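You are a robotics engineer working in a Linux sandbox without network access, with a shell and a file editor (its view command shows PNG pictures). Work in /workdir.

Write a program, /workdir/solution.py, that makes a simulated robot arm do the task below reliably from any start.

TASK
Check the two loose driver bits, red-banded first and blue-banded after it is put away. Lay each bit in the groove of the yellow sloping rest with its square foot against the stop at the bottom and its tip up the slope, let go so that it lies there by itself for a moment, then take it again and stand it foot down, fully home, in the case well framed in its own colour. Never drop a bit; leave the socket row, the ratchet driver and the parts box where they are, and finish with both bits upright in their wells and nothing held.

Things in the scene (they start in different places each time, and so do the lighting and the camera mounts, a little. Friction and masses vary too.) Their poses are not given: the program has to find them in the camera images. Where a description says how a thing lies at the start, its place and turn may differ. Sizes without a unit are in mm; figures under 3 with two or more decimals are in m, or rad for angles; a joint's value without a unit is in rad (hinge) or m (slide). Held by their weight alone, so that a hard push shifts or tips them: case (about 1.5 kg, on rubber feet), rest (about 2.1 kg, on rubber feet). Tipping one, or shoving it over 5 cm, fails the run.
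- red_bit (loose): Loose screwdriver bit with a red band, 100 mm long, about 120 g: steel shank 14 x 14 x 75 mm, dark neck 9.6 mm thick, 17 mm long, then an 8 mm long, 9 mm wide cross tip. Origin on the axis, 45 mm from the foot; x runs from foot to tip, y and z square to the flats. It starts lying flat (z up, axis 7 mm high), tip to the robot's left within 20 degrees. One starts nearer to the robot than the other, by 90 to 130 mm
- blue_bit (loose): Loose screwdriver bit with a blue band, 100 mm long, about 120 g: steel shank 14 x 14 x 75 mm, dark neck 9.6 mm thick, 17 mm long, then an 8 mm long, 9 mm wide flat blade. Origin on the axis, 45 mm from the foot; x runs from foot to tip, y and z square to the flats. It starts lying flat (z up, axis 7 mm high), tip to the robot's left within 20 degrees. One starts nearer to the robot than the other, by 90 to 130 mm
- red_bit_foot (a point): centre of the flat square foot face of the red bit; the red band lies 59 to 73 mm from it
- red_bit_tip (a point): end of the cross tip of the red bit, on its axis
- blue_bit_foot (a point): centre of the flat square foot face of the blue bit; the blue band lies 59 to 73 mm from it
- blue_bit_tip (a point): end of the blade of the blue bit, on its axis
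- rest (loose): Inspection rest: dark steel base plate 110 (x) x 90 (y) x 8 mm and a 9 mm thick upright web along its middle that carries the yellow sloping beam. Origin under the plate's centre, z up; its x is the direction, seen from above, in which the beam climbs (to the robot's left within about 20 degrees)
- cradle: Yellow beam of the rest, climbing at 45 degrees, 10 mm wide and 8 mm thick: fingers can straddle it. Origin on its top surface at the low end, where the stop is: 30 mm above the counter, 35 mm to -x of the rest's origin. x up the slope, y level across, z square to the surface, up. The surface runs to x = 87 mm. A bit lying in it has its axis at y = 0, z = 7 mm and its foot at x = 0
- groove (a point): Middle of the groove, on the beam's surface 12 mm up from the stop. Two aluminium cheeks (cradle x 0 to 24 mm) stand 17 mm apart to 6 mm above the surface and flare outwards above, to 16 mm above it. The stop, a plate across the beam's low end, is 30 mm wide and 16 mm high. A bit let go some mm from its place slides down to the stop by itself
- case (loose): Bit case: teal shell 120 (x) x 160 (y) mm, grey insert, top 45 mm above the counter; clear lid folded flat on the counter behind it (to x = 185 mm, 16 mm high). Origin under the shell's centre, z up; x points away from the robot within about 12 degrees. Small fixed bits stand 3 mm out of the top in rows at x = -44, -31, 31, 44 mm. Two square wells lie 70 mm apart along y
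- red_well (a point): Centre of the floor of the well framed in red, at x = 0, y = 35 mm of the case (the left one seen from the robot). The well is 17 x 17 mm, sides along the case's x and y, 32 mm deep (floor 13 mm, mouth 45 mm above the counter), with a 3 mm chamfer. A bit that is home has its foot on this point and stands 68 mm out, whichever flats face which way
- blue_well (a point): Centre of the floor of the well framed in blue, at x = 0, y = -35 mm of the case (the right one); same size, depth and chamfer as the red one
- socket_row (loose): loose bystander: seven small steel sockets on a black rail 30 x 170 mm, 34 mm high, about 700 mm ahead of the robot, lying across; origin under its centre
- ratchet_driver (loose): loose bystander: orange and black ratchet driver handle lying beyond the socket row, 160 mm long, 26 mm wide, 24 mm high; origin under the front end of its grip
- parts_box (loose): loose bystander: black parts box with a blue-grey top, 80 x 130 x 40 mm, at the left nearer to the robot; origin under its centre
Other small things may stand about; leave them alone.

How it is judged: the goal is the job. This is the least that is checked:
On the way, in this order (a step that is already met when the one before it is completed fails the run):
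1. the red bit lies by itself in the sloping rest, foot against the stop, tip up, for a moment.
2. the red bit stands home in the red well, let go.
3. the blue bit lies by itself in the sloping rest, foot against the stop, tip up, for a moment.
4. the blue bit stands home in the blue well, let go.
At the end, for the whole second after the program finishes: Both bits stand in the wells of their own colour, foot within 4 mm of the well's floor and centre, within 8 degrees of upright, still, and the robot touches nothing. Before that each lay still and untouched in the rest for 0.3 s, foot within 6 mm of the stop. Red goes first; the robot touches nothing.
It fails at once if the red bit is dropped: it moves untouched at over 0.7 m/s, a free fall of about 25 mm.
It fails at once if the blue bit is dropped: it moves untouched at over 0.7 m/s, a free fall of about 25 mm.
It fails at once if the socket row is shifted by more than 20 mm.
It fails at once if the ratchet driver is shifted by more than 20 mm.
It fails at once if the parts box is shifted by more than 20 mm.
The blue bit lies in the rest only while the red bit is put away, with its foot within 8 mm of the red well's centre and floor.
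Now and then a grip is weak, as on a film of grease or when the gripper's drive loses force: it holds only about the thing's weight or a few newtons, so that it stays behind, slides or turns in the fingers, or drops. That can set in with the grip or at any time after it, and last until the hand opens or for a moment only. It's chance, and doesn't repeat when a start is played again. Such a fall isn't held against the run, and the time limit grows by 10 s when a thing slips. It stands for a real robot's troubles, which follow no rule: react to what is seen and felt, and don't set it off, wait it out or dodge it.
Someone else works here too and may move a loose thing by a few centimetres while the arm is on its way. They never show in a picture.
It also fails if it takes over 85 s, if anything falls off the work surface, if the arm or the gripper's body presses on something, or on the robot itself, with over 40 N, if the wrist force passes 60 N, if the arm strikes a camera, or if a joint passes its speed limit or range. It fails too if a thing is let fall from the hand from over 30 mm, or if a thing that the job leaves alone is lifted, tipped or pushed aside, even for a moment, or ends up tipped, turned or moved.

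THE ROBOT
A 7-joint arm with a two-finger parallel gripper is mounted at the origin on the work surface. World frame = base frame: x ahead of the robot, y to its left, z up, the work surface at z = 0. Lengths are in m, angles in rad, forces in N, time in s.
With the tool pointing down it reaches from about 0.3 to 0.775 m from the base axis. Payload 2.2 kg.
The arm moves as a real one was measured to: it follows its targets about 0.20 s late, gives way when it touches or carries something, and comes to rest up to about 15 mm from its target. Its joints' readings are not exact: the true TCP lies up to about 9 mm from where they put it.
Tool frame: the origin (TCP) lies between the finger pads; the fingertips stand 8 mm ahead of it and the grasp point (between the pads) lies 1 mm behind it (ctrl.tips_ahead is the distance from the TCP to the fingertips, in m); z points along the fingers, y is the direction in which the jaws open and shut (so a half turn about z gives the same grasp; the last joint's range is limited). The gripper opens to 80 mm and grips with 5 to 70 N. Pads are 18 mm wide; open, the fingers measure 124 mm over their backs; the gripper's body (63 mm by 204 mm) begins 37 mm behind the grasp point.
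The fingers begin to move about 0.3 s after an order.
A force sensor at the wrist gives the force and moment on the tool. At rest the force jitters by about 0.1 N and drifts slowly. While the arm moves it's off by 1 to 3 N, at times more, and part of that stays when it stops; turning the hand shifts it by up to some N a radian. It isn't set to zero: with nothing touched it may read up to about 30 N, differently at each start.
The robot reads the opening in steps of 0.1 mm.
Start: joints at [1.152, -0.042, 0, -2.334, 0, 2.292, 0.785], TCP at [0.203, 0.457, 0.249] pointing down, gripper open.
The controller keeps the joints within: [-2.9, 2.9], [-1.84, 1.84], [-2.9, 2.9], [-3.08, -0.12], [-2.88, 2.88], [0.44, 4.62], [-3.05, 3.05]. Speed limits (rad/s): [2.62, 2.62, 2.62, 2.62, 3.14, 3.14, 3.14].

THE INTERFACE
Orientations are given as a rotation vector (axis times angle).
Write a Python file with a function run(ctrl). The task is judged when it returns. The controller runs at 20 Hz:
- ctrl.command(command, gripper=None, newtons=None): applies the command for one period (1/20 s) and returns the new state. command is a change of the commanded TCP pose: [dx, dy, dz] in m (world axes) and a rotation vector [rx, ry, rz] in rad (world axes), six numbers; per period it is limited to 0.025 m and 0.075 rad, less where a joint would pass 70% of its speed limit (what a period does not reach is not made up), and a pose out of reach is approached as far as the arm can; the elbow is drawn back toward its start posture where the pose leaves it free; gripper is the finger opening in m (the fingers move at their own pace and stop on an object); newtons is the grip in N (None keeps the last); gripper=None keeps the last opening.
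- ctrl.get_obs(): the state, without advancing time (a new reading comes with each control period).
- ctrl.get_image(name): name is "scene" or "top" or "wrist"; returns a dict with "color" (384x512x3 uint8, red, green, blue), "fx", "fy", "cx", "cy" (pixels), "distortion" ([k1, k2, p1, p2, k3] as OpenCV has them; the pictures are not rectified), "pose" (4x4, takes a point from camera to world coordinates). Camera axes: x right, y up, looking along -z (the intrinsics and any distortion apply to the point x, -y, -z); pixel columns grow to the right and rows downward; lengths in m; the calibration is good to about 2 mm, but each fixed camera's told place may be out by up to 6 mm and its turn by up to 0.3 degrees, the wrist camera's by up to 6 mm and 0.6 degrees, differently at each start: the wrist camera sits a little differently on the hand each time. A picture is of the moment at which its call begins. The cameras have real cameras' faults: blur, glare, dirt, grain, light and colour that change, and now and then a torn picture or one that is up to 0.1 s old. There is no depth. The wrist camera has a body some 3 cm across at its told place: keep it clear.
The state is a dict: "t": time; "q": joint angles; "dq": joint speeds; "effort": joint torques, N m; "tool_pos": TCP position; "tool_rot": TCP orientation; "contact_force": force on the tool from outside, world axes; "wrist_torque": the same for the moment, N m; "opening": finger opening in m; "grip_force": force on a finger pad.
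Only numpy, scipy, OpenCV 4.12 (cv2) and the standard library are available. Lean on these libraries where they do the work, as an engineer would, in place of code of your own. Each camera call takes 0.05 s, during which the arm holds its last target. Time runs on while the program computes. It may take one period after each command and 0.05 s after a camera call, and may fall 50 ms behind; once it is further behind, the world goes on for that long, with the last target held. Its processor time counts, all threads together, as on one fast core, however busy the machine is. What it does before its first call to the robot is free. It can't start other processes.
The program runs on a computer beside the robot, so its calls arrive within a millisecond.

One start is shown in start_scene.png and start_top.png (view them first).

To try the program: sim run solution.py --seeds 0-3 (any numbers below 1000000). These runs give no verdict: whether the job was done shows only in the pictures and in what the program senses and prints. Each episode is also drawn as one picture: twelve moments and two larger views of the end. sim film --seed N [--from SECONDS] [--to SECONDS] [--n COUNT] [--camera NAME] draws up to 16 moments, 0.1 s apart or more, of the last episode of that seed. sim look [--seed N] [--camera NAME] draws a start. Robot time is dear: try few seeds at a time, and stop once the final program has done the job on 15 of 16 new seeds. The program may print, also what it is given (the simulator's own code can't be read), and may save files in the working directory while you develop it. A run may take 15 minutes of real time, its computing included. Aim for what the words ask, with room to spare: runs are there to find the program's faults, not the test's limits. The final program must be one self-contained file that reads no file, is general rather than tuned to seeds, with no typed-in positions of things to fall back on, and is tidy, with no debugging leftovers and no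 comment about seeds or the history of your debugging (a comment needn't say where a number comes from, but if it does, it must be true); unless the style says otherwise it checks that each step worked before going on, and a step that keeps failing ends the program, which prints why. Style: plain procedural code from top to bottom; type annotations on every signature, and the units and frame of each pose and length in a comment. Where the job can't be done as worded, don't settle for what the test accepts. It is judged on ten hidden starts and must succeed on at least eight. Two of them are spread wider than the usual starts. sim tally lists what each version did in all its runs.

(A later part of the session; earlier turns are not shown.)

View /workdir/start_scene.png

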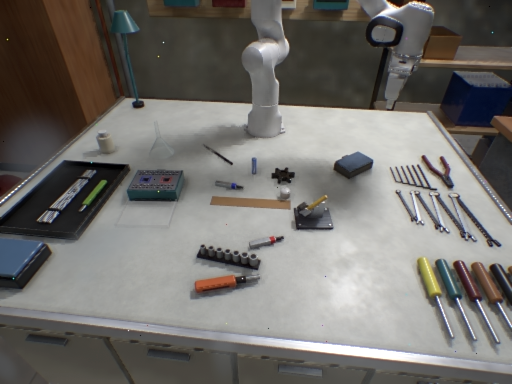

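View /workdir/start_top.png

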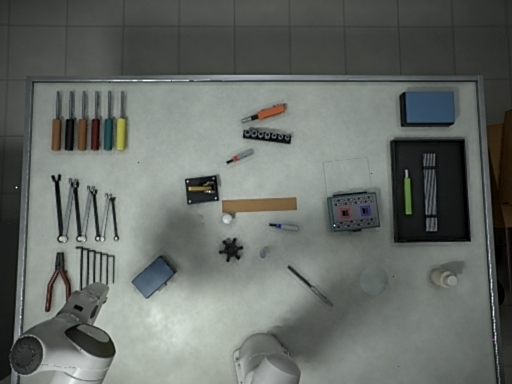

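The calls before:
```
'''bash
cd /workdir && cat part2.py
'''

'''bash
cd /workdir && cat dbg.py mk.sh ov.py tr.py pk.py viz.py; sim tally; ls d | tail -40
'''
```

```text


# ---------------------------------------------------------------- the arm

PERIOD = 0.05  # s
FAST, BRISK, SLOW, CREEP = 0.42, 0.16, 0.07, 0.025  # m/s
TURN_RATE = 1.15  # rad/s
BLEND = 7  # periods over which a path's corners are rounded
SETTLING = 24  # periods that the arm may take to come to rest
GRIP_FORCE = 40.0  # N
JAWS_OPEN = 34 * MM
TOUCH, BUMP = 7.0, 18.0  # N: changes of the wrist force that end a careful move, and any move

# Links as (a in m, d in m, alpha in rad), in modified Denavit-Hartenberg form.
LINKS = [(0, 0.333, 0), (0, 0, -90 * DEG), (0, 0.316, 90 * DEG), (0.0825, 0, 90 * DEG),
         (-0.0825, 0.384, -90 * DEG), (0, 0, 90 * DEG), (0.088, 0, 90 * DEG)]
FLANGE = 0.107  # m beyond the last joint
JOINT_SPEEDS = np.array([2.62] * 4 + [3.14] * 3)  # rad/s
# The arm acts like springs in the joints and at the flange that pull against dry friction.
JOINT_SPRINGS = np.diag([40, 30, 50, 25, 35, 25, 10])  # N m/rad
FLANGE_SPRINGS = np.diag([400, 400, 400, 15, 15, 15])  # N/m, N m/rad
FRICTION = np.array([0.65, 1.15, 0.6, 1.1, 0.95, 0.45, 0.4])  # N m


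@dataclass
class Robot:
    ctrl: Any
    state: dict[str, Any]  # the latest reading
    stance: Array  # where the tool should be
    expected: Array  # tool pose (world) that a frictionless arm would have reached by now
    commanded: Array  # tool pose (world) that the controller holds
    jaws: float  # ordered opening, m
    trim: Array = field(default_factory=lambda: np.zeros(6))  # m, rad, world axes
    camera: Array = field(default_factory=lambda: np.eye(4))  # pose of the wrist camera, tool frame
    grip: Array | None = None  # pose of the held bit, tool frame


def tool_pose(robot: Robot) -> Array:
    """Tool pose (world) as the joints read it."""
    return nudge(np.r_[robot.state["tool_pos"], robot.state["tool_rot"]])


def jacobians(robot: Robot) -> tuple[Array, Array]:
    """The arm's Jacobians (m, rad, world axes) at the TCP and at the flange."""
    frame, axes, origins = np.eye(4), [], []
    for (a, d, alpha), angle in zip(LINKS, robot.state["q"]):
        frame = frame @ nudge([a, 0, 0, alpha, 0, 0]) @ nudge([0, 0, d, 0, 0, angle])
        axes.append(frame[:3, 2])
        origins.append(frame[:3, 3])
    at_tool, at_flange = (np.c_[np.cross(axes, point - np.array(origins)), axes].T
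                          for point in (robot.state["tool_pos"], apply(frame, (0, 0, FLANGE))))
    return at_tool, at_flange


def joint_load(robot: Robot, change: Array) -> float:
    """Largest share of a joint's speed limit that this change (m, rad, world axes) in one period takes."""
    return float(np.max(abs(np.linalg.pinv(jacobians(robot)[0]) @ change) / PERIOD / JOINT_SPEEDS))


def friction_lead(robot: Robot, remaining: Array) -> Array:
    """How far (m, rad, world axes) the command must lead for the joints to overcome their
    friction in the direction of the `remaining` motion (m, rad, world axes)."""
    at_tool, at_flange = jacobians(robot)
    stiffness = JOINT_SPRINGS + at_flange.T @ FLANGE_SPRINGS @ at_flange
    direction = np.tanh(np.linalg.pinv(at_tool) @ remaining / 0.004)
    return at_tool @ np.linalg.solve(stiffness, FRICTION * direction)


def step(robot: Robot, stance: Array) -> None:
    """Steer toward a stance for one period."""
    goal, tool = stance_pose(stance), tool_pose(robot)
    error = gap(robot.expected, tool)
    advance = 0.26 * gap(stance_pose(robot.stance), robot.expected)
    pace = np.sum((advance / PERIOD / np.repeat([0.1, 0.3], 3)) ** 2)
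    robot.trim += error * PERIOD / (1 + pace)
    robot.expected, robot.stance = shifted(robot.expected, advance), stance
    target = shifted(goal, robot.trim + 0.3 * error + friction_lead(robot, gap(goal, tool)))
    change = gap(target, robot.commanded)
    # Keep within the controller's limits, since what it cuts off is not made up.
    change /= max(1, np.linalg.norm(change[:3]) / 0.0245, np.linalg.norm(change[3:]) / 0.074,
                  joint_load(robot, change) / 0.56)
    robot.commanded = shifted(robot.commanded, change)
    robot.state = robot.ctrl.command(change, robot.jaws, GRIP_FORCE)


def holds_bit(robot: Robot) -> bool:
    """Whether the jaws are as far apart as a bit's shank or neck is thick."""
    return 8 * MM < robot.state["opening"] < 17 * MM


def move(robot: Robot, legs: list[tuple[Array, float]], limit: float = BUMP, within: float = np.inf) -> bool:
    """Follow legs of (stance, speed in m/s) and come to rest, if possible `within` (m) of the end.

    Stops where it is and returns False if the force changes by `limit` (N) or the bit is lost.
    """
    knots = np.array([robot.stance] + [stance for stance, _ in legs])
    spans = np.diff(knots, axis=0)
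    durations = np.maximum(np.linalg.norm(spans[:, :3], axis=1) / [speed for _, speed in legs],
                           np.linalg.norm(spans[:, 3:], axis=1) / TURN_RATE)
    times = np.r_[0, np.cumsum(durations + 1e-6)]
    clock = np.arange(1 - BLEND // 2, times[-1] / PERIOD + BLEND // 2 + 1) * PERIOD
    path = uniform_filter1d(np.array([np.interp(clock, times, values) for values in knots.T]).T,
                            BLEND, axis=0, mode="nearest")
    pace = np.gradient(path, axis=0)
    free = force = np.array(robot.state["contact_force"])
    progress, last, trail = 0.0, len(path) - 1, []
    while progress < last + SETTLING:
        index = min(int(progress), last)
        change = gap(stance_pose(path[index] + pace[index]), stance_pose(path[index]))
        step(robot, np.array([np.interp(progress, np.arange(len(path)), values) for values in path.T]))
        progress += 1 / max(1, joint_load(robot, change) / 0.45)
        trail.append(tool_pose(robot))
        force = (force + robot.state["contact_force"]) / 2
        if np.linalg.norm(force - free) > limit or (robot.grip is not None and not holds_bit(robot)):
            halt(robot)
            return False
        if progress > last + 1:
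            drift = gap(trail[-1], trail[-3])
            still = np.linalg.norm(drift[:3]) < 1 * MM and np.linalg.norm(drift[3:]) < 0.25 * DEG
            if still and np.linalg.norm(trail[-1][:3, 3] - path[last, :3]) < within:
                break
    return True


def present_stance(robot: Robot) -> Array:
    """The stance that the tool has, with its heading unwrapped near the ordered one."""
    tool = tool_pose(robot)
    turn = heading_of(tool) + np.pi - robot.stance[3]
    heading = robot.stance[3] + (turn + np.pi) % (2 * np.pi) - np.pi
    return np.r_[tool[:3, 3], heading, np.arctan2(tool[2, 0], -tool[2, 2])]


def halt(robot: Robot) -> None:
    """Bring the target back to where the tool is and wait for the arm to stop."""
    stance = present_stance(robot)
    robot.stance, robot.expected = stance, tool_pose(robot)
    for _ in range(8):
        step(robot, stance)


def raised(stance: Array, shift: Array) -> Array:
    """A stance moved by `shift` (m, world)."""
    return stance + np.r_[shift, 0, 0]


def travel(robot: Robot, goal: Array, height: float) -> bool:
    """Rise, cross with the TCP at `height` (m, world) or more and come down to the stance `goal`."""
    clear = raised(robot.stance, np.clip(height - robot.stance[2], 0, 35 * MM) * UP)
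    ramp = 0.03 / max(np.linalg.norm(goal[:2] - clear[:2]), 0.1)
    legs = [(clear, BRISK)]
    for share in (ramp, 1 - ramp):
        via = clear + share * (goal - clear)
        via[2] = max(height, via[2])
        legs.append((via, FAST))
    return move(robot, legs + [(goal, 0.6 * FAST)])


def feel(robot: Robot, direction: Array, distance: float, speed: float, force: float, funnel: float = 0.0) -> bool:
    """Creep along `direction` (world) at `speed` (m/s), yielding to sideways pushes, until
    something resists with `force` (N). False if nothing does within `distance` (m).

    Over the first `funnel` (m) it takes twice the force, so that a chamfer can guide the bit in.
    """
    free, start = np.array(robot.state["contact_force"]), robot.state["tool_pos"]
    for _ in range(int((distance + 30 * MM) / speed / PERIOD)):
        push, gone = robot.state["contact_force"] - free, (robot.state["tool_pos"] - start) @ direction
        resistance = -push @ direction
        touched = resistance > (2 * force if gone < funnel else force)
        if touched or gone > distance:
            break
        aside = push + resistance * direction
        give = aside * np.clip(1 - 1.2 / (np.linalg.norm(aside) + 1e-6), 0, 0.5) * 0.2 * MM
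        step(robot, raised(robot.stance, direction * speed * PERIOD * (resistance < force) + give))
    lead = (robot.stance[:3] - robot.state["tool_pos"]) @ direction
    robot.stance = raised(robot.stance, -lead * direction)
    robot.expected = stance_pose(robot.stance)
    return bool(touched)


def set_jaws(robot: Robot, opening: float) -> None:
    """Order an opening (m) and wait until the fingers have stopped."""
    robot.jaws, robot.grip = opening, None
    history = []
    for _ in range(30):
        step(robot, robot.stance)
        history.append(robot.state["opening"])
        if len(history) > 9 and np.ptp(history[-3:]) < 0.5 * MM:
            break


# ---------------------------------------------------------------- looking

SURE, LIKELY = 0.85, 0.55  # supports of a fit that needs no second opinion, and of a usable one
# Leeways of a fit: m along, then rad about, x, y and z of the pivot.
STANDING = np.array([20 * MM, 20 * MM, 10 * MM, 1 * DEG, 1 * DEG, 10 * DEG])
FALLEN = np.array([20 * MM, 20 * MM, 10 * MM, 1 * DEG, 8 * DEG, 10 * DEG])
GRIPPED = np.array([1 * MM, 0.5 * MM, 0.6 * MM, 0.3 * DEG, 0.7 * DEG, 0.5 * DEG])
SLIPPED = np.array([2 * MM, 0.5 * MM, 1.5 * MM, 0.3 * DEG, 3 * DEG, 0.5 * DEG])
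SETTLED = np.array([3 * MM, 2 * MM, 2 * MM, 1 * DEG, 1.5 * DEG, 2 * DEG])


def wrist_picture(robot: Robot) -> Picture:
    """A wrist picture with the camera's calibrated pose; `robot.state` is of the same moment."""
    robot.state = robot.ctrl.get_obs()
    return develop(robot.ctrl.get_image("wrist"))._replace(pose=tool_pose(robot) @ robot.camera)


def calibrate_wrist(robot: Robot) -> bool:
    """Find the wrist camera's pose on the hand from the open fingers; False if they are not clear."""
    for _ in range(2):
        robot.state = robot.ctrl.get_obs()
        picture = develop(robot.ctrl.get_image("wrist"))
        seen, quality = fit_pads(picture, tool_pose(robot), robot.state["opening"])
        if quality >= SURE:
            robot.camera = np.linalg.inv(seen) @ picture.pose
            return True
    return False


def hidden(model: list[Box], margin: float) -> list[Box]:
    """A model's boxes, grown by `margin` (m), as things that only hide what is behind them."""
    return [part._replace(half=part.half + margin, paint=UNKNOWN) for part in model]


def fingers(robot: Robot) -> list[Box]:
    """The room (world) that the fingers take."""
    return placed(hand_model(robot.state["opening"]), tool_pose(robot))


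def sight(robot: Robot, model: list[Box], cues: list[Cue], guess: Array, pivot: Sequence[float],
          others: list[Box], leeway: Array = STANDING) -> Array | None:
    """Pose (world) of a thing that stands some cm from `guess` (world), by the wrist camera.

    The pose is made best at `pivot` (m, the thing's frame); `others` (world) hide parts of it.
    """
    guess = make_pose(guess[:3, 3], heading_of(guess))
    headings = heading_of(guess) + np.arange(-60, 61, 10) * DEG
    best, quality = None, LIKELY
    for _ in range(3):
        picture = wrist_picture(robot)
        cover = others + fingers(robot)
        found, _ = search(picture, cues, guess[:3, 3], (0.07, 0.07), 2 * MM, headings)
        for start, reach in ((sharpen(picture, model, found, cues[0].high.mean(axis=0), cover), 7),
                             (found, 14), (guess, 14)):
            pose, score = fit(picture, model, start, make_pose(pivot), leeway, cover, reach)
            if score > quality:
                best, quality = pose, score
            if quality >= SURE:
                return best
        if quality > (SURE + LIKELY) / 2:
            break
    return best


def slipped(grip: Array, angles: Sequence[float], slides: Sequence[float], shifts: Sequence[float]) -> Array:
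    """Poses (tool frame) of a bit held at `grip` after it has turned about the jaws' axis by each
    of the angles (degrees) and moved along and across itself by each slide and shift (mm)."""
    moves = np.repeat([np.eye(4)], len(slides) * len(shifts), axis=0)
    moves[:, :3, 3] = grid(slides, [0], shifts)
    return np.concatenate([nudge([0, 0, 0, 0, angle * DEG, 0]) @ grip @ moves for angle in angles])


def check_grip(robot: Robot, paint: int) -> bool:
    """Measure how the bit sits in the fingers; False if it is not seen there."""
    # In a steep grip the dark neck is seen against the dark pads, and shows no edges.
    steep = grip_angle(robot.grip) > 35 * DEG
    model = [part._replace(paint=UNKNOWN) if steep and part.paint == DARK else part for part in BIT[paint]]
    near, far = np.arange(-5, 6), np.arange(-30, 31, 1.5)
    for turns, slides in (([0], near), (np.arange(-90, 91, 9), far), (np.arange(-90, 91, 9), far)):
        picture = wrist_picture(robot)
        tool, cover = tool_pose(robot), fingers(robot)
        options = []
        for grip in slipped(robot.grip, turns, [0], [0]):
            edges = outline(picture, model, tool @ grip, cover)
            if np.sum(edges.paints == paint) >= FEW_POINTS / 2:
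                options.append(best_of(picture, edges, tool @ slipped(grip, near[1:-1:2] * 1.1, slides, [-1.5, 0, 1.5])))
        options.sort(key=lambda option: -option[1])
        fits = []
        for start, leeway, bonus in [(tool @ robot.grip, GRIPPED, 0.06)] + [(pose, SLIPPED, 0) for pose, _ in options[:4]]:
            pivot = make_pose(((np.linalg.inv(start) @ tool)[0, 3], 0, 0))
            pose, quality = fit(picture, model, start, pivot, leeway, cover, 6)
            fits.append((quality + bonus, pose))
        quality, pose = max(fits, key=lambda result: result[0])
        if quality >= (LIKELY if len(turns) > 1 else (SURE + LIKELY) / 2):
            robot.grip = np.linalg.inv(tool) @ pose
            return True
    return False


def bit_is_at(robot: Robot, paint: int, place: Array, within: float) -> bool:
    """Whether the wrist camera sees the bit, let go, with its band `within` (m) of where it is
    at the pose `place` (world)."""
    band = (66 * MM, 0, 0)
    for _ in range(3):
        picture = wrist_picture(robot)
        pose, _ = fit(picture, BIT[paint], place, make_pose(band), SETTLED, fingers(robot))
        edges = outline(picture, BIT[paint], pose, fingers(robot))
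        band_edges = Edges(*(values[edges.paints == paint] for values in edges))
        if (support(picture, band_edges, pose) >= LIKELY
                and np.linalg.norm(apply(pose, band) - apply(place, band)) < within):
            return True
    return False


# ---------------------------------------------------------------- the steps
< truncated lines 306-360 >
...me of a bit at `place` (world)."""
    return (np.linalg.inv(place) @ tool_pose(robot) @ robot.grip)[:3, 3]


def survey(robot: Robot) -> Scene:
    """Find the rest, the case and the bits, roughly, with the top camera."""
    picture = develop(robot.ctrl.get_image("top"))
    around = np.arange(-50, 51, 10) * DEG
    rest, _ = search(picture, REST_CUES, REACH_CENTRE, REACH_SPAN, 4 * MM, 90 * DEG + around)
    case, _ = search(picture, CASE_CUES, REACH_CENTRE, REACH_SPAN, 4 * MM, around)
    picture = without_wells(picture, case)
    bits = {paint: search(picture, BIT_CUES[paint], REACH_CENTRE + HALF_SHANK * UP, REACH_SPAN, 4 * MM,
                          90 * DEG + 1.4 * around)[0] for paint in NAMES}
    return Scene(rest, case, bits)


def without_wells(picture: Picture, case: Array) -> Picture:
    """The picture without the colour of the wells' frames; `case` is the case's pose (world)."""
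    channels = picture.channels.copy()
    for paint, y in WELL_Y.items():
        corners = project(picture, apply(case, grid([-26, 26], [y - 26, y + 26], [45])[[0, 1, 3, 2]]))
        cv2.fillConvexPoly(channels[paint], corners.astype(np.int32), 0)
    return picture._replace(channels=channels)


def pick_up(robot: Robot, scene: Scene, paint: int) -> str | None:
    """Take a bit that lies flat. Like the other steps, returns what went wrong, if anything."""
    grip, along, hover = grip_of(*FLAT_GRASP), FLAT_GRASP[0], 65 * MM * UP
    if not travel(robot, raised(stance_for(scene.bits[paint], 0, grip, along), hover), CROSSING):
        return "the hand met something on its way to the bit"
    for _ in range(3):
        bit = sight(robot, BIT[paint], BIT_CUES[paint], scene.bits[paint], (along, 0, 0), [],
                    FALLEN if scene.fallen else STANDING)
        if bit is None:
            return "the bit is not where it was expected"
        scene.bits[paint], grasp = bit, stance_for(bit, 0, grip, along)
        if np.linalg.norm(grasp[:2] - robot.stance[:2]) < FAR_OFF and abs(grasp[3] - robot.stance[3]) < 20 * DEG:
            break
        move(robot, [(raised(grasp, hover), BRISK)])
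    if not move(robot, [(raised(grasp, 42 * MM * UP), BRISK), (raised(grasp, 20 * MM * UP), BRISK),
                        (raised(grasp, 3 * MM * UP), SLOW)], TOUCH):
        return "the hand met something above the bit"
    # Touching the counter tells the bit's height better than the camera does.
    if feel(robot, -UP, 10 * MM, 0.018, 2.5):
        axis = robot.state["tool_pos"][2] - robot.ctrl.tips_ahead + HALF_SHANK
        bit = shifted(bit, np.r_[(axis - apply(bit, (along, 0, 0))[2]) * UP, 0, 0, 0])
        robot.stance = raised(robot.stance, 2 * MM * UP)
    return None if close_on(robot, bit, along) else "the jaws did not close on the bit"


def fits_rest(grip: Array) -> bool:
    """Whether a bit held at `grip` (tool frame) can be laid in the groove without the hand
    touching the rest."""
    return 36 * MM < np.linalg.inv(grip)[0, 3] < 85 * MM and -15 * DEG < grip_angle(grip) < 70 * DEG


def lay_in_rest(robot: Robot, scene: Scene, paint: int) -> str | None:
    """Lower the held bit onto the beam, slide it down to the stop and let go."""
    def above(x: float, y: float, z: float) -> Array:
        """Stance that has the bit this far (mm, cradle axes) from its place in the groove."""
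        return stance_for(scene.rest @ SEAT @ make_pose((x * MM, y * MM, z * MM)), SLOPE, robot.grip, 25 * MM)

    lookout = (10, 28, 52)  # to one side, so that the bit does not hide the beam
    if not travel(robot, above(*lookout), CROSSING):
        return "the way to the rest was cut short"
    for _ in range(3):
        if not check_grip(robot, paint) or not fits_rest(robot.grip):
            return "the bit has slipped too far in the fingers"
        rest = sight(robot, REST, REST_CUES, scene.rest, (0, 0, 40 * MM), held_bit(robot, paint))
        if rest is None:
            return "the rest is not where it was expected"
        scene.rest = rest
        change = above(*lookout) - robot.stance
        if np.linalg.norm(change[:3]) < FAR_OFF and abs(change[3:]).max() < 12 * DEG:
            break
        move(robot, [(above(*lookout), BRISK)])
    if not move(robot, [(above(13, 0, 34), BRISK), (above(12, 0, 14), SLOW)], TOUCH, 2 * MM):
        return "the bit did not get down to the groove"
    uphill, _, normal = (scene.rest @ SEAT)[:3, :3].T
    if not feel(robot, -normal, 24 * MM, CREEP, 4.0, 10 * MM) or foot_offset(robot, scene.rest @ SEAT)[2] > 5.5 * MM:
        return "the bit did not come to lie on the beam"
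    move(robot, [(raised(robot.stance, 1 * MM * normal), SLOW)])
    feel(robot, -uphill, 18 * MM, CREEP, 3.0)
    if not holds_bit(robot):
        return "the bit slipped out over the groove"
    laid = tool_pose(robot) @ robot.grip
    set_jaws(robot, JAWS_OPEN)
    return None if bit_is_at(robot, paint, laid, 8 * MM) else "the bit did not stay in the groove"


def take_from_rest(robot: Robot, scene: Scene, paint: int) -> str | None:
    """Stand back from the bit in the groove, then take it with the fingers reaching down along it."""
    grip, along = grip_of(*STEEP_GRASP), STEEP_GRASP[0]

    def behind(distance: float) -> Array:
        """Stance this far (m) back along the fingers from the grasp."""
        grasp = stance_for(scene.rest @ SEAT, SLOPE, grip, along)
        return raised(grasp, -distance * stance_pose(grasp)[:3, 2])

    clear = raised(robot.stance, 20 * MM * (scene.rest @ SEAT)[:3, 2])
    if not move(robot, [(clear, BRISK), (behind(45 * MM), FAST)]):
        return "the hand met something over the rest"
    for _ in range(3):
        rest = sight(robot, REST + placed(hidden(BIT[paint], 1 * MM), SEAT), REST_CUES, scene.rest, (0, 0, 60 * MM), [])
        if rest is None:
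            return "the rest is not where it was expected"
        scene.rest = rest
        if np.linalg.norm(behind(45 * MM)[:3] - robot.stance[:3]) < FAR_OFF / 2:
            break
        move(robot, [(behind(45 * MM), BRISK)])
    if not move(robot, [(behind(38 * MM), SLOW), (behind(0), SLOW)], TOUCH, 1.5 * MM):
        return "the hand met something at the groove"
    if not close_on(robot, rest @ SEAT, along) or robot.state["opening"] < 12 * MM:
        set_jaws(robot, JAWS_OPEN)
        return "the jaws did not close on the bit's shank"
    return None


def stand_in_well(robot: Robot, scene: Scene, paint: int) -> str | None:
    """Lower the held bit to the floor of its well, let go and draw back."""
    def above(height: float, x: float = 0.0) -> Array:
        """Stance that has the foot this high (m) over the well's mouth and at this x (m, case frame)."""
        place = scene.case @ make_pose((x, 0, WELL_DEPTH + height)) @ HOME[paint]
        return stance_for(place, 90 * DEG, robot.grip)

    def look() -> str | None:
        """Measure the grip and the case."""
        if not check_grip(robot, paint) and not holds_bit(robot):
            return "the bit slipped out over the case"
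        model = CASE + (placed(hidden(BIT[RED], 3 * MM), HOME[RED]) if paint == BLUE else [])
        case = sight(robot, model, CASE_CUES, scene.case, (0, WELL_Y[paint] * MM, 45 * MM), held_bit(robot, paint))
        if case is None:
            return "the case is not where it was expected"
        scene.case = case
        return None

    # The first look is from in front of the case, where the foot shows against the counter.
    if not travel(robot, above(35 * MM, -85 * MM), CROSSING + (0.06 if paint == BLUE else 0.01)):
        return "the way to the case was cut short"
    if trouble := look():
        return trouble
    for x in (0.0, 0.0, 4 * MM, -4 * MM):
        if not move(robot, [(above(28 * MM, x), BRISK), (above(12 * MM, x), SLOW)], TOUCH):
            return "the bit did not get over its well"
        if trouble := look():
            return trouble
        if not move(robot, [(above(9 * MM, x), CREEP), (above(5 * MM, x), CREEP)], TOUCH, 1.5 * MM):
            continue
        feel(robot, -UP, WELL_DEPTH + 14 * MM, 1.3 * CREEP, 6.0, 25 * MM)
        if not holds_bit(robot):
            return "the bit slipped out over its well"
        if foot_offset(robot, scene.case @ HOME[paint])[0] < 12 * MM:
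            break
        move(robot, [(raised(robot.stance, 15 * MM * UP), BRISK)])
    else:
        return "the bit does not go into its well"
    set_jaws(robot, JAWS_OPEN)
    return None if is_home(robot, scene, paint) else "the bit does not stand home"


def is_home(robot: Robot, scene: Scene, paint: int) -> bool:
    """Draw the open hand back to where it sees the side of a bit in its well, and look for one."""
    view = stance_for(scene.case @ make_pose((-55 * MM, 0, 55 * MM)) @ HOME[paint], 90 * DEG, grip_of(*STEEP_GRASP))
    clear = raised(robot.stance, -30 * MM * stance_pose(robot.stance)[:3, 2])
    move(robot, [(clear, BRISK), (view, BRISK)])
    return bit_is_at(robot, paint, scene.case @ HOME[paint], 5 * MM)


# ---------------------------------------------------------------- when a step fails

def put_down(robot: Robot, scene: Scene, paint: int) -> None:
    """Lay the held bit back where it was taken from, as level as the hand allows."""
    angle = grip_angle(robot.grip)
    climb = angle + np.clip(-angle, -35 * DEG, 35 * DEG)
    travel(robot, raised(stance_for(scene.bits[paint], climb, robot.grip), 25 * MM * UP), CROSSING)
    feel(robot, -UP, 35 * MM, 1.3 * CREEP, 4.0)


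def lies_in_rest(robot: Robot, scene: Scene, paint: int) -> bool:
    """Look from above whether the bit lies in the groove."""
    view = stance_for(scene.rest @ SEAT, SLOPE, grip_of(45 * MM, 0, 20 * DEG))
    move(robot, [(raised(view, 60 * MM * UP), BRISK)])
    rest = sight(robot, REST + placed(hidden(BIT[paint], 1 * MM), SEAT), REST_CUES, scene.rest, (0, 0, 60 * MM), [])
    if rest is not None:
        scene.rest = rest
    return bit_is_at(robot, paint, scene.rest @ SEAT, 5 * MM)


def find_fallen(picture: Picture, scene: Scene, paint: int, centre: Array,
                span: Sequence[float]) -> list[tuple[Array, float]]:
    """The likeliest poses (world) and their scores of a bit that lies on the counter, within
    `span` (m in x and y) of `centre` (m, world), or on the case."""
    picture = without_wells(picture, scene.case)
    headings = np.arange(0, 360, 10) * DEG
    low = search(picture, BIT_CUES[paint], np.r_[centre[:2], HALF_SHANK], span, 3 * MM, headings)
    high = search(picture, BIT_CUES[paint], apply(scene.case, (0, 0, 54 * MM)), (0.02, 0.04), 3 * MM, headings)
    on_case = [np.all(abs(apply(np.linalg.inv(scene.case) @ pose, (45 * MM, 0, 0))[:2]) < (60 * MM, 80 * MM))
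               for pose, _ in (low, high)]
    return [low] * (not on_case[0]) + [high] * bool(on_case[1])


def find_bit(robot: Robot, scene: Scene, paint: int, park: Array) -> bool:
    """Find a lost bit, from high above where it was lost or else with the fixed cameras, for
    which the arm goes to the stance `park`."""
    scene.fallen = True
    centre = robot.state["tool_pos"] * min(1, 0.65 / np.linalg.norm(robot.state["tool_pos"][:2]))
    move(robot, [(raised(robot.stance, 35 * MM * UP), BRISK), (np.r_[centre[:2], 0.29, robot.stance[3], 12 * DEG], FAST)])
    for _ in range(2):
        picture = wrist_picture(robot)
        for found, _ in find_fallen(picture, scene, paint, centre, (0.22, 0.22)):
            start = sharpen(picture, BIT[paint], found, BIT_CUES[paint][0].high.mean(axis=0), fingers(robot))
            pose, quality = fit(picture, BIT[paint], start, make_pose((45 * MM, 0, 0)), FALLEN, fingers(robot), 5)
            if quality > (SURE + LIKELY) / 2:
                scene.bits[paint] = make_pose(pose[:3, 3], heading_of(pose))
                return True
    travel(robot, park, park[2])
    options = [option for camera in ("top", "scene") for option in
               find_fallen(develop(robot.ctrl.get_image(camera)), scene, paint, REACH_CENTRE, REACH_SPAN)]
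    if options:
        scene.bits[paint] = max(options, key=lambda option: option[1])[0]
    return bool(options)


# ---------------------------------------------------------------- the job

STEPS = (pick_up, lay_in_rest, take_from_rest, stand_in_well)
PICK, LAY, TAKE, STAND, DONE = range(5)
TRIES = 4  # failures of one step after which the program ends


def recover(robot: Robot, scene: Scene, paint: int, failed: int, park: Array) -> int | None:
    """Get from a failed step to where some step can begin, and return that step; None if the
    bit is lost for good. `park` is a stance that leaves the fixed cameras a clear view."""
    if robot.grip is not None and holds_bit(robot):
        if failed == STAND or (failed == LAY and fits_rest(robot.grip)):
            return failed
        put_down(robot, scene, paint)
    set_jaws(robot, JAWS_OPEN)
    move(robot, [(raised(robot.stance, max(0, 0.13 - robot.stance[2]) * UP), BRISK)])
    to_rest, to_case = (np.linalg.norm(robot.state["tool_pos"][:2] - pose[:2, 3]) for pose in (scene.rest, scene.case))
    if failed != PICK and to_rest < 0.13 and lies_in_rest(robot, scene, paint):
        return TAKE
    if failed == STAND and to_case < 0.07 and is_home(robot, scene, paint):
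        return DONE
    return PICK if find_bit(robot, scene, paint, park) else None


def put_away(robot: Robot, scene: Scene, paint: int, park: Array) -> bool:
    """Check one bit and stand it in its well; says why if that cannot be done."""
    scene.fallen = False
    stage, failures = PICK, [0] * len(STEPS)
    while stage != DONE:
        trouble = STEPS[stage](robot, scene, paint)
        if trouble is None:
            stage += 1
            continue
        print(f"{NAMES[paint]} bit: {trouble}")
        failures[stage] += 1
        if failures[stage] == TRIES:
            print(f"Giving up: the same step has failed {TRIES} times.")
            return False
        stage = recover(robot, scene, paint, stage, park)
        if stage is None:
            print("Giving up: the bit is nowhere to be seen.")
            return False
    return True


def run(ctrl: Any) -> None:
    """Do the job, red bit first."""
    state = ctrl.get_obs()
    tool = nudge(np.r_[state["tool_pos"], state["tool_rot"]])
    park = np.r_[tool[:3, 3], np.arctan2(tool[1, 0], tool[0, 0]), 0]
    robot = Robot(ctrl, state, park, tool, tool, state["opening"])
    # If something dark lies behind the fingers, a turn of the hand gives them another background.
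    for turn in (0, 30, 60, 90):
        if turn:
            move(robot, [(park + (0, 0, 0, turn * DEG, 0), FAST)])
        if calibrate_wrist(robot):
            break
    else:
        print("Giving up: the wrist camera does not see the fingers clearly.")
        return
    robot.jaws = JAWS_OPEN
    scene = survey(robot)
    for paint in (RED, BLUE):
        if not put_away(robot, scene, paint, park):
            return
    print("Both bits have been checked and stand in their wells.")
```

```text

# ---- development wrapper
import pickle as _pk, time as _tm, os as _os
np.set_printoptions(precision=1,suppress=True,linewidth=200)
_L=dict(obs=[],shots=[],fits=[],ev=[]);_G=globals()
class _C:
    def __init__(s,c): s.c=c;s.tips_ahead=c.tips_ahead
    def get_obs(s): return s.c.get_obs()
    def command(s,*a):
        o=s.c.command(*a);_L['obs'].append(dict(o,stance=_L['robot'].stance.copy(),trim=_L['robot'].trim.copy(),jaws=a[1]));return o
    def get_image(s,n):
        im=s.c.get_image(n);_L['shots'].append((n,im,s.c.get_obs()));return im
_R=Robot
def Robot(*a,**k):
    _L['robot']=_R(*a,**k);return _L['robot']
def _ev(*a): _L['ev'].append('%5.1f '%_L['robot'].state['t']+' '.join(str(x) for x in a))
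def _wrap(n):
    f=_G[n]
    def g(*a,**k):
        r0=_L.get('robot');g0=None if r0.grip is None else r0.grip.copy();f0=np.array(r0.state['contact_force']);n0=len(_L['obs'])
        if n in _STEPS:_ev('>>',n,*[x for x in a if isinstance(x,int)])
        r=f(*a,**k)
        if n=='fit':
            _L['fits'].append((len(_L['shots'])-1,a[0].pose,a[1:],r))
            _ev('   fit#%d'%(len(_L['fits'])-1),len(a[1]),'q=%.2f'%r[1],(r[0]@a[3])[:3,3]*1000,'d',gap(r[0]@a[3],a[2]@a[3])*np.repeat([1000,57.3],3))
        elif n=='move':
            F=np.array([o['contact_force'] for o in _L['obs'][n0:]])-f0
            _ev('  move',r,'err',gap(tool_pose(r0),stance_pose(a[1][-1][0]))*np.repeat([1000,57.3],3),'dF',F[-1],'max %.1f'%np.linalg.norm(F,axis=1).max(),'open %.1f grip %.0f'%(r0.state['opening']*1e3,r0.state['grip_force']))
        elif n=='feel':
            F=np.array([o['contact_force'] for o in _L['obs'][n0:]]+[r0.state['contact_force']])-f0;P=r0.state['tool_pos']-_L['obs'][n0-1]['tool_pos']
            _ev('  feel',r,'went %.1f of %.1f'%(P@a[1]*1e3,a[2]*1e3),'aside',(P-(P@a[1])*a[1])*1e3,'dF',F[-1],'max %.1f'%np.linalg.norm(F,axis=1).max(),'z %.1f'%(r0.state['tool_pos'][2]*1e3))
        elif n=='check_grip':
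            d=lambda G:None if G is None else np.r_[G[:3,3]*1000,grip_angle(G)/DEG]
            _ev('  grip',r,d(g0),'->',d(r0.grip))
        elif n=='calibrate_wrist': _ev('  calib',r,r0.camera[:3,3]*1000)
        elif n=='set_jaws': _ev('  jaws %.1f grip %.0f'%(r0.state['opening']*1e3,r0.state['grip_force']))
        elif n=='search': _ev('   search',r[0][:3,3]*1000,'%.0f %.2f'%(heading_of(r[0])/DEG,r[1]))
        elif n in _STEPS:
            _ev('<<',n,True if r is None else r if isinstance(r,(bool,str,int,np.bool_)) else '')
        return r
    _G[n]=g
_STEPS=[n for n in 'pick_up lay_in_rest take_from_rest stand_in_well find_bit put_down is_home bit_is_at recover lies_in_rest'.split() if n in _G]
for _n in _STEPS+'fit move feel check_grip calibrate_wrist set_jaws search'.split():_wrap(_n)
STEPS=(pick_up, lay_in_rest, take_from_rest, stand_in_well)
_run=run
def run(ctrl):
    try:_run(_C(ctrl))
    finally:
        r=_L.pop('robot');tag='%d'%(_tm.time()*1000%1e8)
        _L['fits']=[(i,p,([tuple(b) for b in a[0]],*a[1:4],[tuple(b) for b in a[4]]),res) for i,p,a,res in _L['fits']];_L['camera']=r.camera
        _pk.dump(_L,open('d/r_%s.pkl'%tag,'wb'));open('d/r_%s.txt'%tag,'w').write('\n'.join(_L['ev'])+'\n')
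        print('LOG',tag,'cam',r.camera[:3,3]*1000,'mingrip',min([o['grip_force'] for o in _L['obs'][1:] if .008<o['opening']<.0142 and o['jaws']==0]+[99]),' | '.join(' '.join(e.split()) for e in _L['ev'] if ('<<' in e and 'True' not in e) or 'False' in e))
cat part1.py part2.py > solution.py; cat solution.py dbg.py > dev.py
import sys,pickle,solution as S
from solution import *
from viz import *
L=pickle.load(open(f'd/r_{sys.argv[1]}.pkl','rb'));ims=[]
idx=[int(a) for a in sys.argv[2:]] or range(len(L['fits']))
for k in idx:
    i,p,a,(T,q)=L['fits'][k];pic=develop(L['shots'][i][1])._replace(pose=p)
    im=show(S,pic,[(outline(pic,[Box(*b) for b in a[0]],T,[Box(*b) for b in a[4]]),T)])[100:768,200:900].copy()
    cv2.putText(im,'#%d t=%.1f q=%.2f'%(k,L['shots'][i][2]['t'],q),(5,20),0,.6,(0,0,255),2);ims.append(im)
cv2.imwrite('d/m.png',tile(ims,3 if len(ims)<10 else 4))
import sys,pickle
from solution import *
np.set_printoptions(precision=1,suppress=True,linewidth=200)
L=pickle.load(open(f'd/r_{sys.argv[1]}.pkl','rb'));k=int(sys.argv[4]) if len(sys.argv)>4 else 1
for o in L['obs'][::k]:
    if float(sys.argv[2])<=o['t']<=float(sys.argv[3]):
        print('%.2f'%o['t'],o['tool_pos']*1000,gap(nudge(np.r_[o['tool_pos'],o['tool_rot']]),stance_pose(o['stance']))*np.repeat([1000,57.3],3),'trim',o['trim'][:3]*1000,'F',o['contact_force'],'%.1f %.1f'%(o['opening']*1e3,o['grip_force']))
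import sys,pickle,numpy as np
for t in sys.argv[1:]:
    L=pickle.load(open(f'd/r_{t}.pkl','rb'));F=np.array([o['contact_force'] for o in L['obs']]);d=np.linalg.norm(F-np.median(F,0),axis=1)
    print(t,[(round(o['t'],2),round(x)) for o,x in zip(L['obs'],d) if x>12]);g=[(round(o['t'],1),round(o['grip_force'])) for o in L['obs'] if .008<o['opening']<.0142 and o['jaws']==0 and o['grip_force']<37];print('  weak',g[::max(1,len(g)//8)])
import numpy as np,cv2
def show(S,pic,items,scale=2,txt=''):
    c=pic.channels;l=1-c[4]
    im=np.stack([l+(c[1]-c[0]*.5-c[2]+c[3]*.4)*.66,l+(-c[0]*.5-c[1]*.5+c[2]*.5+c[3]*.4)*.66,l+(c[0]-c[1]*.5+c[2]*.5-c[3]*.8)*.66],-1)
    im=cv2.resize((im*210).clip(0,255).astype('u1'),None,fx=scale,fy=scale,interpolation=cv2.INTER_CUBIC)
    for e,pose in items:
        if not len(e.points):continue
        p=S.project(pic,S.apply(pose,e.points));q,f=S.find_edges(pic,e,pose,3);g=f&(np.linalg.norm(p-q,axis=1)<1.5)
        for a,b in zip(p,g):cv2.circle(im,tuple(((a+.5)*scale*16-8).astype(int)),16,(0,255,0) if b else (255,0,255),-1,cv2.LINE_AA,4)
    cv2.putText(im,txt,(5,20),0,.6,(0,0,255),2)
    return im
def tile(ims,n):
    ims=ims+[ims[0]*0]*(-len(ims)%n);return np.vstack([np.hstack(ims[i:i+n]) for i in range(0,len(ims),n)])
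version 1, probe0.py: 1 runs, on seeds 0; peak wrist force 0 N, highest fall 0 mm, largest shift of a thing to be left alone 0 mm
version 2, probe1.py: 1 runs, on seeds 0; peak wrist force 2 N, highest fall 0 mm, largest shift of a thing to be left alone 0 mm
version 3, dev.py: 1 runs, on seeds 0; peak wrist force 17 N, highest fall 0 mm, largest shift of a thing to be left alone 0 mm
version 4, probe2.py: 3 runs, on seeds 0-2; peak wrist force 21 N, highest fall 0 mm, largest shift of a thing to be left alone 0 mm
version 5, dev.py: 1 runs, on seeds 1; peak wrist force 4 N, highest fall 0 mm, largest shift of a thing to be left alone 0 mm
version 6, dev.py: 1 runs, on seeds 1; peak wrist force 22 N, highest fall 4 mm, largest shift of a thing to be left alone 0 mm
version 7, dev.py: 1 runs, on seeds 1; peak wrist force 12 N, highest fall 0 mm, largest shift of a thing to be left alone 0 mm
version 8, dev.py: 4 runs, on seeds 2-5; peak wrist force 12 N, highest fall 0 mm, largest shift of a thing to be left alone 0 mm
version 9, probe3.py: 1 runs, on seeds 5; peak wrist force 8 N, highest fall 0 mm, largest shift of a thing to be left alone 0 mm
version 10, dev.py: 4 runs, on seeds 6-9; peak wrist force 41 N, highest fall 0 mm, largest shift of a thing to be left alone 0 mm
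The program as it stands hasn't run.
P.pkl
c_18090690.pkl
c_18097354.pkl
m.png
p0_216535770.pkl
p1.pkl
p3.pkl
r_17982284.pkl
r_17982284.txt
r_18260306.pkl
r_18260306.txt
r_18409264.pkl
r_18409264.txt
r_18846539.pkl
r_18846539.txt
r_19331790.pkl
r_19331790.txt
r_19331939.pkl
r_19331939.txt
r_19341541.pkl
r_19341541.txt
r_19365393.pkl
r_19365393.txt
r_19783451.pkl
r_19783451.txt
r_19794889.pkl
r_19794889.txt
r_19800062.pkl
r_19800062.txt
r_19821513.pkl
r_19821513.txt
t.png
w.png
```

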